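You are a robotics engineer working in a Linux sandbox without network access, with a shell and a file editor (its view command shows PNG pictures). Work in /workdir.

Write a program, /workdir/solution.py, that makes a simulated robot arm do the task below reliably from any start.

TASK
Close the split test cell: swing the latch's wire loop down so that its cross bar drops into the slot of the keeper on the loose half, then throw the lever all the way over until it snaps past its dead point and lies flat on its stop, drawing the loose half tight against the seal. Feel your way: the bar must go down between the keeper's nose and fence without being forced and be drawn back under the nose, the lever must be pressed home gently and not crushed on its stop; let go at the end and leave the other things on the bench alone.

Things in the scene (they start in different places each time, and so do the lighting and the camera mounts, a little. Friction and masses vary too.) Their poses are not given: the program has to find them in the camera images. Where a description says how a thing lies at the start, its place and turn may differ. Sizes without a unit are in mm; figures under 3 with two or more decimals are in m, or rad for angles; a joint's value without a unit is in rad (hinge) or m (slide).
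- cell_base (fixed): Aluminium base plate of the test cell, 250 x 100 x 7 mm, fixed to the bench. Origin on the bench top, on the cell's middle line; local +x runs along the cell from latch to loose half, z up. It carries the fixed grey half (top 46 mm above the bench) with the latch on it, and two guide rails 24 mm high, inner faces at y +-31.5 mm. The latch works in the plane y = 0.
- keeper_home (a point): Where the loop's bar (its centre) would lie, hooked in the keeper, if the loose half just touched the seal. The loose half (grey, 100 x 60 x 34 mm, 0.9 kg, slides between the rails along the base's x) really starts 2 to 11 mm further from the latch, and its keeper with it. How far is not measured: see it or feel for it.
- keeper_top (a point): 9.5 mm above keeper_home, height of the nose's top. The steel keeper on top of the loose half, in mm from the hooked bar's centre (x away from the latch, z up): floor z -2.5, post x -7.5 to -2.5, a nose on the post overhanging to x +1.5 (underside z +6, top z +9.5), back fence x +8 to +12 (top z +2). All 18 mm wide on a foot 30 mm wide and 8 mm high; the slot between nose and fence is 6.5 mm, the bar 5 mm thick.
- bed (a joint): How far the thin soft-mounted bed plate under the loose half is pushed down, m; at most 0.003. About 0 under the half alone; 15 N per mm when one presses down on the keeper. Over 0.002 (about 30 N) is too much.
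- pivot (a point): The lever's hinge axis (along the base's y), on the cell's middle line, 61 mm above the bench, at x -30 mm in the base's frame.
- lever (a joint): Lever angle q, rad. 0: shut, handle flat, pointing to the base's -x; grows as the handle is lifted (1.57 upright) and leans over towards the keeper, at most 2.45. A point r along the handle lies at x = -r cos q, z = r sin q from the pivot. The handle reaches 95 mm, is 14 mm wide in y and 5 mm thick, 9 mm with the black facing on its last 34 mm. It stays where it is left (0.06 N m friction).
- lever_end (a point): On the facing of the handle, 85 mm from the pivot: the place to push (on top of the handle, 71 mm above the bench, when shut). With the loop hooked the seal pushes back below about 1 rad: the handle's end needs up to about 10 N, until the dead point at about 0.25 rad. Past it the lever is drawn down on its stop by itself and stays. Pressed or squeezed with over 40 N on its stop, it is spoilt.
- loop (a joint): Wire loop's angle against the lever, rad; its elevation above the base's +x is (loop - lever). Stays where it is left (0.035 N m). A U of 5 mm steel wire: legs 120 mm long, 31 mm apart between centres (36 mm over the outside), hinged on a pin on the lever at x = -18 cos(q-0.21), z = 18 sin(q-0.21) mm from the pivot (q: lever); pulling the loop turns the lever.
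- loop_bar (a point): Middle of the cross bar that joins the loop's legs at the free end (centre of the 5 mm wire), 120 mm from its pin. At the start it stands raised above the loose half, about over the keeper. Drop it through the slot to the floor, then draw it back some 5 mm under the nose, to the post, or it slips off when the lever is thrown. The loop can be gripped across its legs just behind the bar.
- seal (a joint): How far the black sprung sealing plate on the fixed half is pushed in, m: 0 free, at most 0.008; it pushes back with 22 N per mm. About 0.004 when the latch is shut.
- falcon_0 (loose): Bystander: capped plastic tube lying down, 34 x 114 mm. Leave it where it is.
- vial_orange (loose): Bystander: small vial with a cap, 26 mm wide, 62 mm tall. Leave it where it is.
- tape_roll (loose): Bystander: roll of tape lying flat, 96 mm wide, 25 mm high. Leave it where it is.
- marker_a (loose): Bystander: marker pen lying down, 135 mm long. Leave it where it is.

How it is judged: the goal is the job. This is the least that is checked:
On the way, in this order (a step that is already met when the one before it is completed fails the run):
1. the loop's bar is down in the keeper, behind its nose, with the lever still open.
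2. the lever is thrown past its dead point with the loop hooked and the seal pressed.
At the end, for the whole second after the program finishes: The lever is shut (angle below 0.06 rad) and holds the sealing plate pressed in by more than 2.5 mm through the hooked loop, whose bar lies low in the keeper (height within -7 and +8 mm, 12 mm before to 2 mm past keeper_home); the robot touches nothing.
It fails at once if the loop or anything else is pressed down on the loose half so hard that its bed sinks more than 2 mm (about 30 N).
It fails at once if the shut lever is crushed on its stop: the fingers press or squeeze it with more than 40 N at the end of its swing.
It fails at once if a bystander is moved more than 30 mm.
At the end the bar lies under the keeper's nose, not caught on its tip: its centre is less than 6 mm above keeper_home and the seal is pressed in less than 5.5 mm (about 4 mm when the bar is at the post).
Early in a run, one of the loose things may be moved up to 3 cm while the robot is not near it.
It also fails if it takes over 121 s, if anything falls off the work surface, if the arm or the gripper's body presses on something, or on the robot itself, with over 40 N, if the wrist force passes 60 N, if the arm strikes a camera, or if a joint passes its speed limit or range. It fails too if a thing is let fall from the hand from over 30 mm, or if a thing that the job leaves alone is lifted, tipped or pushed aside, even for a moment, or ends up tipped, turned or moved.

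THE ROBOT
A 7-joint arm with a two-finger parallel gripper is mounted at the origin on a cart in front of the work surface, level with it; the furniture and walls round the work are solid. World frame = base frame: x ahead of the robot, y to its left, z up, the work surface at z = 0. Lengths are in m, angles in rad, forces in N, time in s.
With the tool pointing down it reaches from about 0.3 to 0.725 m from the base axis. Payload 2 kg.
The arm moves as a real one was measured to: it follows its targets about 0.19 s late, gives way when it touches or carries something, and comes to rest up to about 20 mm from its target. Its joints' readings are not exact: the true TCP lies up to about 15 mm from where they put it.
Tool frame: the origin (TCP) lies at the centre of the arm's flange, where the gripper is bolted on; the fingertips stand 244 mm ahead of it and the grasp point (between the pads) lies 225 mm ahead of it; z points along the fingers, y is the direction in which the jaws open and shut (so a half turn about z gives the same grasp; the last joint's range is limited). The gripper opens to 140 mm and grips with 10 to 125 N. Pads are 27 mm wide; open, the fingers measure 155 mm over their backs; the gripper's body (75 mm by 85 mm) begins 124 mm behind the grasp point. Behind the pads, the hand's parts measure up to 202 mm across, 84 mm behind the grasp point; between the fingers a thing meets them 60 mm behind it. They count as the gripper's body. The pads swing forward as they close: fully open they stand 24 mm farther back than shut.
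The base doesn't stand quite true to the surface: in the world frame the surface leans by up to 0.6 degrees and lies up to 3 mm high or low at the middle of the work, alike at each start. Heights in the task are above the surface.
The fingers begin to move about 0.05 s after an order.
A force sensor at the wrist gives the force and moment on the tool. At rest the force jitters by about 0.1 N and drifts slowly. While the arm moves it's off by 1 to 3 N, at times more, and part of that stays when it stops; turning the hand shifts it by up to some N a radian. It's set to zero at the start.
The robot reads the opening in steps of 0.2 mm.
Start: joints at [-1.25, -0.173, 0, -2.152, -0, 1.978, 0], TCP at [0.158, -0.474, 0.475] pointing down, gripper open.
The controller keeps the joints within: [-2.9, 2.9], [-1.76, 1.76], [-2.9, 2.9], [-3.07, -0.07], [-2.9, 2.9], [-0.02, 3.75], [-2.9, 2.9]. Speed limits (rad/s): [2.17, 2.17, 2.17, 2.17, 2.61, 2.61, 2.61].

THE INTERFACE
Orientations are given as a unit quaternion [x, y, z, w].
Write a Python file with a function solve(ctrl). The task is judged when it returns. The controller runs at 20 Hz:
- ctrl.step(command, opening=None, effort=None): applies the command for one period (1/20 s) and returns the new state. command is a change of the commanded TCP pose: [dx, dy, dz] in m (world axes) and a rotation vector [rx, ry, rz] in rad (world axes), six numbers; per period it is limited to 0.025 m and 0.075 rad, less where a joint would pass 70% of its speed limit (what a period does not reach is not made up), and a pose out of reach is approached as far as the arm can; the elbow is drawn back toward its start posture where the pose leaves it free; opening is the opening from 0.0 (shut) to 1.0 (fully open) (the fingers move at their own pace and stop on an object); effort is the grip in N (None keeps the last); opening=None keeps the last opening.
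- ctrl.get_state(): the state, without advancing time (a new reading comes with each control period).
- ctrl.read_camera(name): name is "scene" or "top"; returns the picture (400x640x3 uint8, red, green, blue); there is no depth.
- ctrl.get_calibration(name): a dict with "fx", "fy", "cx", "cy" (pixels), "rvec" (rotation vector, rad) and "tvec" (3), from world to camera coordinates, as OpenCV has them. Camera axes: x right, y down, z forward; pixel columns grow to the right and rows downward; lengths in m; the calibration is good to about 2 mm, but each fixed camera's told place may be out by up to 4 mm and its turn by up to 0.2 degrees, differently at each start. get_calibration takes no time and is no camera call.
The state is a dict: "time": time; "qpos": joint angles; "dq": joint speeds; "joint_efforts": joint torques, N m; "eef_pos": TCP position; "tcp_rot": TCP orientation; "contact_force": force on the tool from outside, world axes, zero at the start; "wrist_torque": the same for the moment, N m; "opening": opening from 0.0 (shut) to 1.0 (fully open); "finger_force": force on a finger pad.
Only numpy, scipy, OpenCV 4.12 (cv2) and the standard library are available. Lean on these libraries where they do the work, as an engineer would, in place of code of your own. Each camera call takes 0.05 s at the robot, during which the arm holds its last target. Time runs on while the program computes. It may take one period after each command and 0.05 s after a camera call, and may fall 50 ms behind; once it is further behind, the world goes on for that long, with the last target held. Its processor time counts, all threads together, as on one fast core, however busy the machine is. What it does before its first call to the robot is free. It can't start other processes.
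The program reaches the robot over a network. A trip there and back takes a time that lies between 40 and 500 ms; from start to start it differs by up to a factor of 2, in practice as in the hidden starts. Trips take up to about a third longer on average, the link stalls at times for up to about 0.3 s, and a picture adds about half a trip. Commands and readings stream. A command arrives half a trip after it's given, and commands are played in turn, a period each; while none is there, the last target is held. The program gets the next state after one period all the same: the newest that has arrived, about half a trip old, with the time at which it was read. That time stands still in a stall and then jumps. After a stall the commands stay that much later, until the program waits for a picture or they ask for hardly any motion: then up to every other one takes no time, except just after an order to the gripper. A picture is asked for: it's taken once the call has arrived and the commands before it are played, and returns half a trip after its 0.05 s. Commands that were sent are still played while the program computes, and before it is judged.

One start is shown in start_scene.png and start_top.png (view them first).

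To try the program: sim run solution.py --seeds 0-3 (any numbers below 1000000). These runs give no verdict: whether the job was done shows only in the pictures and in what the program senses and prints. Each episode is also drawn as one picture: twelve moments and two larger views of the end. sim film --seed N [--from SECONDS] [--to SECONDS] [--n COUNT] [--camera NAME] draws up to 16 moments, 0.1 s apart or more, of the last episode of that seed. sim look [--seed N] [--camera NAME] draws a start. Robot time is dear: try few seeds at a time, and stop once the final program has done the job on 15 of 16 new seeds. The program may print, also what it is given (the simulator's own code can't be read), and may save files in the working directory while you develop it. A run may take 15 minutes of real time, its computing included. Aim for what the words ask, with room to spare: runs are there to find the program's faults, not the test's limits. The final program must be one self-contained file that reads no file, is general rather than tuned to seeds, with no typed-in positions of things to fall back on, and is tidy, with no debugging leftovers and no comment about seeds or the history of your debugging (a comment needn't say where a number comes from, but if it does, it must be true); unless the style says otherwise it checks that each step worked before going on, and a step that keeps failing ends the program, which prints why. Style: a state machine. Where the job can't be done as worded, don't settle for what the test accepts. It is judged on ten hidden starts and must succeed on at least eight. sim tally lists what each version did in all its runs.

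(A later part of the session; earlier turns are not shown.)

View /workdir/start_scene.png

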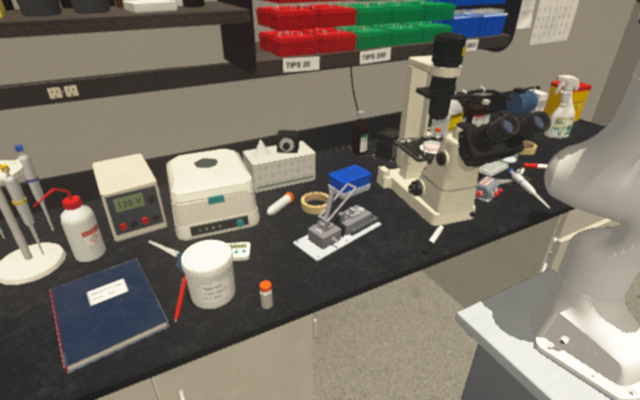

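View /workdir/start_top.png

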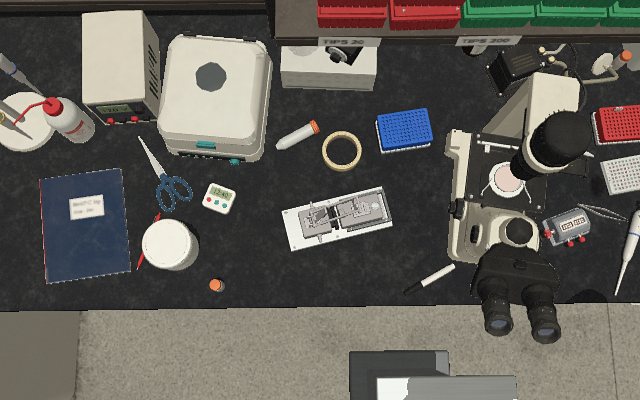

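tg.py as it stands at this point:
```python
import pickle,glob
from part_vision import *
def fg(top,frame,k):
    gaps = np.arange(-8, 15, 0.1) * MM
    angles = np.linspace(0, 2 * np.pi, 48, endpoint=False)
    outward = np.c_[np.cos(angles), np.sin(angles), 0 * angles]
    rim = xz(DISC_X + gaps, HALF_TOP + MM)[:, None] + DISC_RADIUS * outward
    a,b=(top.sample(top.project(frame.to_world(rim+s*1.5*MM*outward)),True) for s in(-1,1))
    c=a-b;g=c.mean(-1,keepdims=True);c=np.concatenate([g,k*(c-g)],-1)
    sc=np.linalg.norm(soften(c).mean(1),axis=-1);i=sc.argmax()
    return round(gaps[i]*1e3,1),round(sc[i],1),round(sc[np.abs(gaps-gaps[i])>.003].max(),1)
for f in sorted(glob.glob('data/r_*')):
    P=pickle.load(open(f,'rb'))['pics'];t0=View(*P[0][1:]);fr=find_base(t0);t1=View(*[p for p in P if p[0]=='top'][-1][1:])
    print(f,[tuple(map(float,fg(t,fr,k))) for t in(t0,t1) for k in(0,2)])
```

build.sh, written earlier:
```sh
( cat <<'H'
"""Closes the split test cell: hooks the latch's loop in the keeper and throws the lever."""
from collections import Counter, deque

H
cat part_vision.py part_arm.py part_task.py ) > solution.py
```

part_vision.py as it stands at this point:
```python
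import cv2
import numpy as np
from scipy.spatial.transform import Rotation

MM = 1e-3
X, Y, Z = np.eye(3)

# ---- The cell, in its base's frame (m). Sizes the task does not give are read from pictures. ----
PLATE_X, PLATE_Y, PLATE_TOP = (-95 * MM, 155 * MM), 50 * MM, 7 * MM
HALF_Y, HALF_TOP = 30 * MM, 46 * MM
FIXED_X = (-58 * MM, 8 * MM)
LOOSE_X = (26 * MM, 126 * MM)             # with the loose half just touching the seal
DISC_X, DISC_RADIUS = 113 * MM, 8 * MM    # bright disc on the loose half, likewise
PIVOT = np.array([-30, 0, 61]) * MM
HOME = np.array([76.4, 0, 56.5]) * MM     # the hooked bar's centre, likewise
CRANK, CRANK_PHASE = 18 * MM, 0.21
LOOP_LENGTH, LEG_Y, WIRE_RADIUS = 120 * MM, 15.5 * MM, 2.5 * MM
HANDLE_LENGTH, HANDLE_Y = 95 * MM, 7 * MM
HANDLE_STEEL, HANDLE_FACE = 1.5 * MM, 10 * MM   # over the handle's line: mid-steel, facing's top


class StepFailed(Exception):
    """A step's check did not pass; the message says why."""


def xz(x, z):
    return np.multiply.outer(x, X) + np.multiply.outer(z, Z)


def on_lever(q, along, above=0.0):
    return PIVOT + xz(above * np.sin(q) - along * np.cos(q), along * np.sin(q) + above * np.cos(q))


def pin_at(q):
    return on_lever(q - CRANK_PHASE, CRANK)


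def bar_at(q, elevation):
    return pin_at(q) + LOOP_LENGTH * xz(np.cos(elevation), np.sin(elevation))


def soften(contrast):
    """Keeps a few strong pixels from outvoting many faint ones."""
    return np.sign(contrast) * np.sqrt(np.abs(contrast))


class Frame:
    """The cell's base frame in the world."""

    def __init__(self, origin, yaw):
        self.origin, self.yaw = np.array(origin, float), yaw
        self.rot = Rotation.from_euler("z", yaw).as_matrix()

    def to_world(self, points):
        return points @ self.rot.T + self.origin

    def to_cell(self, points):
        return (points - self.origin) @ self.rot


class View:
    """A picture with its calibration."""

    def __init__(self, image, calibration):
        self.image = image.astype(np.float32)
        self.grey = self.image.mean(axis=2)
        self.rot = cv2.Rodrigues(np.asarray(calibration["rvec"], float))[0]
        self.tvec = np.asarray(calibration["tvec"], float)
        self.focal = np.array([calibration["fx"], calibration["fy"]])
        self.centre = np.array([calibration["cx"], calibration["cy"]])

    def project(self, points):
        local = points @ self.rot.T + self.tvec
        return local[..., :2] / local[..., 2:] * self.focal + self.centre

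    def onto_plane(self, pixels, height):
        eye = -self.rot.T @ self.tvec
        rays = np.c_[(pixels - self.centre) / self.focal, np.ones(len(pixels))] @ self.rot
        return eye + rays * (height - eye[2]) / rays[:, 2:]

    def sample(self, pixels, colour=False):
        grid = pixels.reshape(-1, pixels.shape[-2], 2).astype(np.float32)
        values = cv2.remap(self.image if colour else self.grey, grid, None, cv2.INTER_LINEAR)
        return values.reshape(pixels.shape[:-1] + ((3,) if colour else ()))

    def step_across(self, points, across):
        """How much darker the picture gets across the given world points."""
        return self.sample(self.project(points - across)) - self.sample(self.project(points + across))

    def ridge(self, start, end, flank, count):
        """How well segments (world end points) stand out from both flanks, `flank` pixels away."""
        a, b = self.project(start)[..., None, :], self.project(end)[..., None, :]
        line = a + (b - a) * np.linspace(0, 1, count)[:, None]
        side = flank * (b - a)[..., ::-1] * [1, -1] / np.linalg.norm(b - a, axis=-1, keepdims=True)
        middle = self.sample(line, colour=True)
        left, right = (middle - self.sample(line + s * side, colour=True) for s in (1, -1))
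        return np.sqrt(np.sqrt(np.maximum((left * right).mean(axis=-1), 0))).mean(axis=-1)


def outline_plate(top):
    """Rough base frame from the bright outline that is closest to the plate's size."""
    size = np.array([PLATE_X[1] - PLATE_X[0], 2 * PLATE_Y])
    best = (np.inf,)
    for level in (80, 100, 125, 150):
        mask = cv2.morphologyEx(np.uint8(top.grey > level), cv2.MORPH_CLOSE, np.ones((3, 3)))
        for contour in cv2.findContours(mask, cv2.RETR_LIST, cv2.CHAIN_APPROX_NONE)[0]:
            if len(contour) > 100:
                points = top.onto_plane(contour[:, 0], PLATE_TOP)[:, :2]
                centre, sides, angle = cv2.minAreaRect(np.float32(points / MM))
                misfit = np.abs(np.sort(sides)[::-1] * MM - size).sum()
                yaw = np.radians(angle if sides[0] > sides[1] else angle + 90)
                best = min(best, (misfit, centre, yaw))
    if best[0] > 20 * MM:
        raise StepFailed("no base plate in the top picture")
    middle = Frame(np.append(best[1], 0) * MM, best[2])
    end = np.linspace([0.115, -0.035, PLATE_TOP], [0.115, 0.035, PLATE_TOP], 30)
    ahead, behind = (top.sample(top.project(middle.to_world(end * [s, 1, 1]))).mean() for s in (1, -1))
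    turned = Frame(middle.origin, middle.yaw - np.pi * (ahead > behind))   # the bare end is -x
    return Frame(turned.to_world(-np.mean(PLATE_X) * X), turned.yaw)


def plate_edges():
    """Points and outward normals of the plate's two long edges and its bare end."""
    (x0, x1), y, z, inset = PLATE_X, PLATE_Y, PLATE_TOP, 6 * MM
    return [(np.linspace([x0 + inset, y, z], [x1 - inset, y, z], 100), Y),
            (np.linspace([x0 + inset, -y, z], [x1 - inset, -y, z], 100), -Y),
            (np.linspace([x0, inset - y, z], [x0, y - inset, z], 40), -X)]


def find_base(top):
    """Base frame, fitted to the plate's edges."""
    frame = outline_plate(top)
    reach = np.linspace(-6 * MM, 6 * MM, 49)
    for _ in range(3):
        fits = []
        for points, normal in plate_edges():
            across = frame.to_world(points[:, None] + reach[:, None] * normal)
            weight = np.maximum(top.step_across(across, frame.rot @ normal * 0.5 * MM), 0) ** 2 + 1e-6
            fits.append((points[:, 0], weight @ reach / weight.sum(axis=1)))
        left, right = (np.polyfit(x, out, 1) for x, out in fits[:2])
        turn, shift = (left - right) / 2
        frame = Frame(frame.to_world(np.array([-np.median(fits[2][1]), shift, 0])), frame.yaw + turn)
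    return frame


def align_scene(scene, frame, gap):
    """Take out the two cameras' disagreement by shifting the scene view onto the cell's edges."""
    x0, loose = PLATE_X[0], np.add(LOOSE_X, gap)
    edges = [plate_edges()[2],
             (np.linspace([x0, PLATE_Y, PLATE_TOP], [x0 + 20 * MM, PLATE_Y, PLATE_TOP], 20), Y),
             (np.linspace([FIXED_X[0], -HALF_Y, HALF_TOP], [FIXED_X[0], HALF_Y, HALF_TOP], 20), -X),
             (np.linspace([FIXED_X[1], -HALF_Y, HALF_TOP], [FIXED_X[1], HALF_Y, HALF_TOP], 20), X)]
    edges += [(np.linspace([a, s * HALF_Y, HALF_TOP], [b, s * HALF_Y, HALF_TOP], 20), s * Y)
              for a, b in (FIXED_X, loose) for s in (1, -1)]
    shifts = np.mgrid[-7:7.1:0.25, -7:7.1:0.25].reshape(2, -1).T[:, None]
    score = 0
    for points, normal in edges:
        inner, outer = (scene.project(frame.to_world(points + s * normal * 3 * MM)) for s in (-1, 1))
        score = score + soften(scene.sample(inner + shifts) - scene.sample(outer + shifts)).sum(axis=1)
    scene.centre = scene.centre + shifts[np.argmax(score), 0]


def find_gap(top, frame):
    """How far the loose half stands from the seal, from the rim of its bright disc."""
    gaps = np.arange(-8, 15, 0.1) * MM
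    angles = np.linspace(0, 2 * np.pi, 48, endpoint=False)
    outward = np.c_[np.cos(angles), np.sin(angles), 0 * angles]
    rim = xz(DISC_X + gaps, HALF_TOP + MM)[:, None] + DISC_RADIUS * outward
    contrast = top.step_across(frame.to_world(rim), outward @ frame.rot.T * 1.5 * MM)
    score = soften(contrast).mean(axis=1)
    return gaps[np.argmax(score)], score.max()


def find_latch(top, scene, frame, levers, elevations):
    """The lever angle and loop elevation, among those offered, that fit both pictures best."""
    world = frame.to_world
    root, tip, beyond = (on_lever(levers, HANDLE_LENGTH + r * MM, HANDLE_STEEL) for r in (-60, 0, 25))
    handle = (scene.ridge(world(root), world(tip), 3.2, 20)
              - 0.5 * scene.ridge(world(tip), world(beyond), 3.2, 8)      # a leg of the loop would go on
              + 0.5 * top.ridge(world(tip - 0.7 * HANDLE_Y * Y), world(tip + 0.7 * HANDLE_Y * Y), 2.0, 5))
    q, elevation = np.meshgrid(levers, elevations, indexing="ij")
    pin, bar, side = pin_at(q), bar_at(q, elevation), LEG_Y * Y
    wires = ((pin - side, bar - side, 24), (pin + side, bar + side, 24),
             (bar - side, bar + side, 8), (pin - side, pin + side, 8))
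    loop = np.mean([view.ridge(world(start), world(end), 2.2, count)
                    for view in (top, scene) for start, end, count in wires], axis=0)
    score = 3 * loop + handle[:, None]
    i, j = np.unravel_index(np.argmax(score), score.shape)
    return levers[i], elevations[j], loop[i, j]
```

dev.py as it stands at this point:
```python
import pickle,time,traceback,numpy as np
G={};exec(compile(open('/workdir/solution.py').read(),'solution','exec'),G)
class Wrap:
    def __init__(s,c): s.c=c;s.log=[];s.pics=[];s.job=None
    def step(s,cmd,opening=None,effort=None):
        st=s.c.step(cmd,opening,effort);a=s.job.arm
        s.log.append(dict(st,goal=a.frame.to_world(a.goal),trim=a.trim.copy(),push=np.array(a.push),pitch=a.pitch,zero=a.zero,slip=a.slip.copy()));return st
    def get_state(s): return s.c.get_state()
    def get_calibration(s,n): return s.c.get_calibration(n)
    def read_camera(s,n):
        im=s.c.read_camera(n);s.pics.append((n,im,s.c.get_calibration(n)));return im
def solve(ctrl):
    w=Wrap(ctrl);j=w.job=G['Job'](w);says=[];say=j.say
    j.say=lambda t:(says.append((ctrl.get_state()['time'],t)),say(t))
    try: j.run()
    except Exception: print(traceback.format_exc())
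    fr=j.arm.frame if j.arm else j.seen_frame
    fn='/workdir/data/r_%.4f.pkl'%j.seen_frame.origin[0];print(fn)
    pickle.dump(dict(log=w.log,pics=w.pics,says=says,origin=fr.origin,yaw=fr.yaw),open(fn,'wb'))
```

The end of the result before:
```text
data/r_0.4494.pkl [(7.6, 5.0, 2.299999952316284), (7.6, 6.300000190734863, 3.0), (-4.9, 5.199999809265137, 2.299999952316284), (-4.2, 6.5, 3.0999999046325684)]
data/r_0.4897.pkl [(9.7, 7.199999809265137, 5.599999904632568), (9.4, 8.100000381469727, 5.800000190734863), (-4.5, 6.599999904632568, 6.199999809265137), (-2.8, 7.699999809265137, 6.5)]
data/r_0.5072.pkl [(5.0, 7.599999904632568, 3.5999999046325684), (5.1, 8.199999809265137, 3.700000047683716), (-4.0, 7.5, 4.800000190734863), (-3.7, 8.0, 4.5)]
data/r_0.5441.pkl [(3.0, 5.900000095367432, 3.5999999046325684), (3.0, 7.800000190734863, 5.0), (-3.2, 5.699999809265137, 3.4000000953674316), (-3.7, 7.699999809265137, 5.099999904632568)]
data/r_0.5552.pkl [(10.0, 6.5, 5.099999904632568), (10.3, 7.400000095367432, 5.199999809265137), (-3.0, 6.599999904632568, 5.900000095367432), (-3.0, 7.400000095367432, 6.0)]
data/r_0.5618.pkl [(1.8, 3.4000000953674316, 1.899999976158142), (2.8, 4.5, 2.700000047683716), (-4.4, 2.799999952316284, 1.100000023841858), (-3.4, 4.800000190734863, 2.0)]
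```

```bash
cd /workdir; cat >> tg.py <<'E'
print()
V=[]
for f in sorted(glob.glob('data/r_*')):
    P=pickle.load(open(f,'rb'))['pics'];t0=View(*P[0][1:]);V.append((find_base(t0),t0,View(*[p for p in P if p[0]=='top'][-1][1:])))
for r in (6,6.5,7,7.5,8,8.5):
  DISC_RADIUS=r*MM
  for k in (1,2):
    a=np.array([fg(t1,fr,k) for fr,t0,t1 in V]);b=np.array([fg(t0,fr,k) for fr,t0,t1 in V]);print(r,k,a[:,0],a[:,0].mean().round(2),a[:,0].std().round(2),a[:,1].mean().round(2),b[:,0])
E
python3 tg.py | tail -12
```

```text
6 1 [-7.8 -8.  -0.   1.  -5.2 -3.5] -3.92 3.49 4.35 [11.6 13.6  4.7 -0.4 13.1  1.4]
6 2 [-3.  -2.1 -0.   0.7 -5.2 -3.5] -2.18 2.02 4.73 [ 8.  13.6  4.7  6.6 12.7  3.9]
6.5 1 [-6.5 -1.6 -4.7  0.5 -5.2 -3.4] -3.48 2.34 4.75 [ 8.  10.8  4.6  0.3 12.9  1.3]
6.5 2 [-5.2 -1.8 -4.5  0.5 -5.1 -3.1] -3.2 2.04 5.3 [ 8.  10.6  4.9  0.3 12.3  4.4]
7 1 [-5.3 -1.7 -4.2 -3.  -5.  -2.7] -3.65 1.29 5.33 [10.8 10.3  4.6  0.4 12.9  1.9]
7 2 [-5.2 -2.2 -3.9 -3.  -4.7 -2.8] -3.63 1.07 5.97 [ 7.9  9.1  4.8  0.5 10.1  4.4]
7.5 1 [-5.2 -2.2 -3.9 -3.4 -5.1 -4. ] -3.97 1.02 5.87 [ 7.7  9.5  4.6  3.2 10.2  2.1]
7.5 2 [-4.9 -2.2 -3.7 -3.4 -2.7 -3.1] -3.33 0.85 6.52 [ 7.8  9.5  4.6  3.2 10.2  2.2]
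8 1 [-4.2 -3.5 -3.7 -3.7 -3.  -3.4] -3.58 0.36 6.4 [ 7.6  9.5  5.1  3.  10.   2. ]
8 2 [-4.2 -2.8 -3.7 -3.7 -3.  -3.4] -3.47 0.47 7.02 [ 7.6  9.4  5.1  3.  10.3  2.8]
8.5 1 [-4.4 -3.5 -3.8 -3.3 -3.  -3.5] -3.58 0.44 6.87 [ 7.8  8.9  5.2  3.1 10.1  4.1]
8.5 2 [-4.2 -3.5 -3.6 -3.6 -3.  -3.2] -3.52 0.38 7.33 [ 7.8  8.9  5.2  3.  10.2  4.1]
```

```bash
cd /workdir; python3 - <<'E'
s=open('part_vision.py').read()
a=s.index("    contrast = top.step_across(frame.to_world(rim)");b=s.index("    return gaps[np.argmax")
s=s[:a]+'''    inside, outside = (top.sample(top.project(frame.to_world(rim + s * 1.5 * MM * outward)), colour=True)
                       for s in (-1, 1))
    brighter = (inside - outside).mean(axis=-1, keepdims=True)
    contrast = np.concatenate([brighter, 1.5 * (inside - outside - brighter)], axis=-1)   # and in hue
    score = np.linalg.norm(soften(contrast).mean(axis=1), axis=-1)
'''+s[b:]
s=s.replace("113 * MM, 8 * MM    # bright disc","113.4 * MM, 8.2 * MM   # pale disc").replace("its bright disc","its pale disc")
open('part_vision.py','w').write(s)
E
sh build.sh
for e in m9 p8; do v=${e/m/-}; v=${v/p/}; sed "s/^    try: j.run()/    ml=j.measure_latch\n    def bad(*a): ml(*a); j.gap+=${v}e-3\n    j.measure_latch=bad\n    try: j.run()/; s/r_%.4f/f${e}_%.4f/" dev.py > dev_$e.py; done
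sim run dev_m9.py --seeds 6; sim run dev_p8.py --seeds 7; sim run dev.py --seeds 8-9
```

```text
seed 6: ran (89.17 s, 0.12 s of it while the program computed)
  peaks (forces smoothed over 0.04 s; joint_speed as a share of its limit): {'wrist_N': 16.07, 'joint_speed': 0.29}
  printed:
    [  1.4 s] gap 11.5 mm, lever 1.94 rad, loop raised 0.45 rad
    [ 14.0 s] the plate is +9.3 mm from its seen height
    [ 17.8 s] the fixed half's end is -0.8 mm from its seen place
    [ 23.9 s] the fixed half's side is +9.5 mm from its seen place
    [ 33.6 s] the bar rests at x, z = [13.1  7.6] mm from the hook
    [ 38.9 s] holding the loop (34.4 mm), -1.5 mm off centre
    [ 46.1 s] the bar is lowered to x, z = 7.5, 8.4 mm from the hook
    [ 50.9 s] drawn back to x, z = -6.1, -1.3 mm with 9.9 N
    [ 53.1 s] the bar lifts 10.0 mm against 0.7 N
    [ 53.1 s] test_hook failed: the nose does not hold the bar
    [ 63.6 s] place_bar failed: the bar is +4.7 mm from its aim
    [ 74.2 s] place_bar failed: the bar is +4.6 mm from its aim
    [ 84.7 s] place_bar failed: the bar is +4.6 mm from its aim
    [ 84.7 s] giving up: place_bar: the bar is +4.6 mm from its aim
    /workdir/data/fm9_0.5091.pkl
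seed 6 drawn, picture: /workdir/pics/film_16_6.png
1 run
seed 7: ran (90.57 s, 0.12 s of it while the program computed)
  peaks (forces smoothed over 0.04 s; joint_speed as a share of its limit): {'wrist_N': 14.71, 'joint_speed': 0.28}
  printed:
    [  1.1 s] gap 5.6 mm, lever 1.98 rad, loop raised 0.51 rad
    [ 13.6 s] the plate is +8.6 mm from its seen height
    [ 17.8 s] the fixed half's end is +1.4 mm from its seen place
    [ 23.9 s] the fixed half's side is +9.0 mm from its seen place
    [ 34.6 s] the bar rests at x, z = [2.  2.8] mm from the hook
    [ 39.9 s] holding the loop (34.4 mm), -1.4 mm off centre
    [ 47.2 s] the bar is lowered to x, z = 8.0, 5.7 mm from the hook
    [ 52.0 s] drawn back to x, z = 2.0, -0.6 mm with 13.9 N
    [ 54.2 s] the bar lifts 8.1 mm against 1.7 N
    [ 54.2 s] test_hook failed: the nose does not hold the bar
    [ 61.3 s] the bar is lowered to x, z = 7.4, 5.5 mm from the hook
    [ 66.1 s] drawn back to x, z = -0.3, -2.4 mm with 14.5 N
    [ 68.3 s] the bar lifts 3.6 mm against 5.2 N
    [ 80.7 s] threw the lever from 1.16 rad with up to 7.8 N
    [ 83.6 s] the handle stops +0.4 mm from its shut height
    [ 89.0 s] the seal is pressed in 3.4 mm
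    [ 89.0 s] done: the cell is shut
    /workdir/data/fp8_0.5168.pkl
seed 7 drawn, picture: /workdir/pics/film_17_7.png
1 run
seed 8: ran (72.53 s, 0.23 s of it while the program computed)
  peaks (forces smoothed over 0.04 s; joint_speed as a share of its limit): {'wrist_N': 9.86, 'joint_speed': 0.3}
  printed:
    [  1.1 s] gap 10.5 mm, lever 1.82 rad, loop raised 0.73 rad
    [ 13.5 s] the plate is +8.4 mm from its seen height
    [ 17.2 s] the fixed half's end is +1.5 mm from its seen place
    [ 22.1 s] the fixed half's side is +11.6 mm from its seen place
    [ 30.7 s] the bar rests at x, z = [3.  8.7] mm from the hook
    [ 35.8 s] holding the loop (34.4 mm), -1.8 mm off centre
    [ 43.3 s] the bar is lowered to x, z = 6.9, 6.7 mm from the hook
    [ 48.1 s] drawn back to x, z = -6.7, -1.7 mm with 8.7 N
    [ 50.3 s] the bar lifts 3.7 mm against 4.6 N
    [ 63.0 s] threw the lever from 1.26 rad with up to 7.4 N
    [ 65.8 s] the handle stops +0.4 mm from its shut height
    [ 71.0 s] the seal is pressed in 3.5 mm
    [ 71.0 s] done: the cell is shut
    /workdir/data/r_0.4626.pkl
seed 9: ran (6.14 s)
  peaks (forces smoothed over 0.04 s; joint_speed as a share of its limit): {'wrist_N': 0.06, 'joint_speed': 0.0}
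  printed:
    [  1.4 s] look failed: the loose half is not clear in the top picture
    [  3.0 s] look failed: the loose half is not clear in the top picture
    [  4.6 s] look failed: the loose half is not clear in the top picture
    [  4.6 s] giving up: look: the loose half is not clear in the top picture
    /workdir/data/r_0.9431.pkl
seed 8 drawn, picture: /workdir/pics/film_19_8.png
2 run
```

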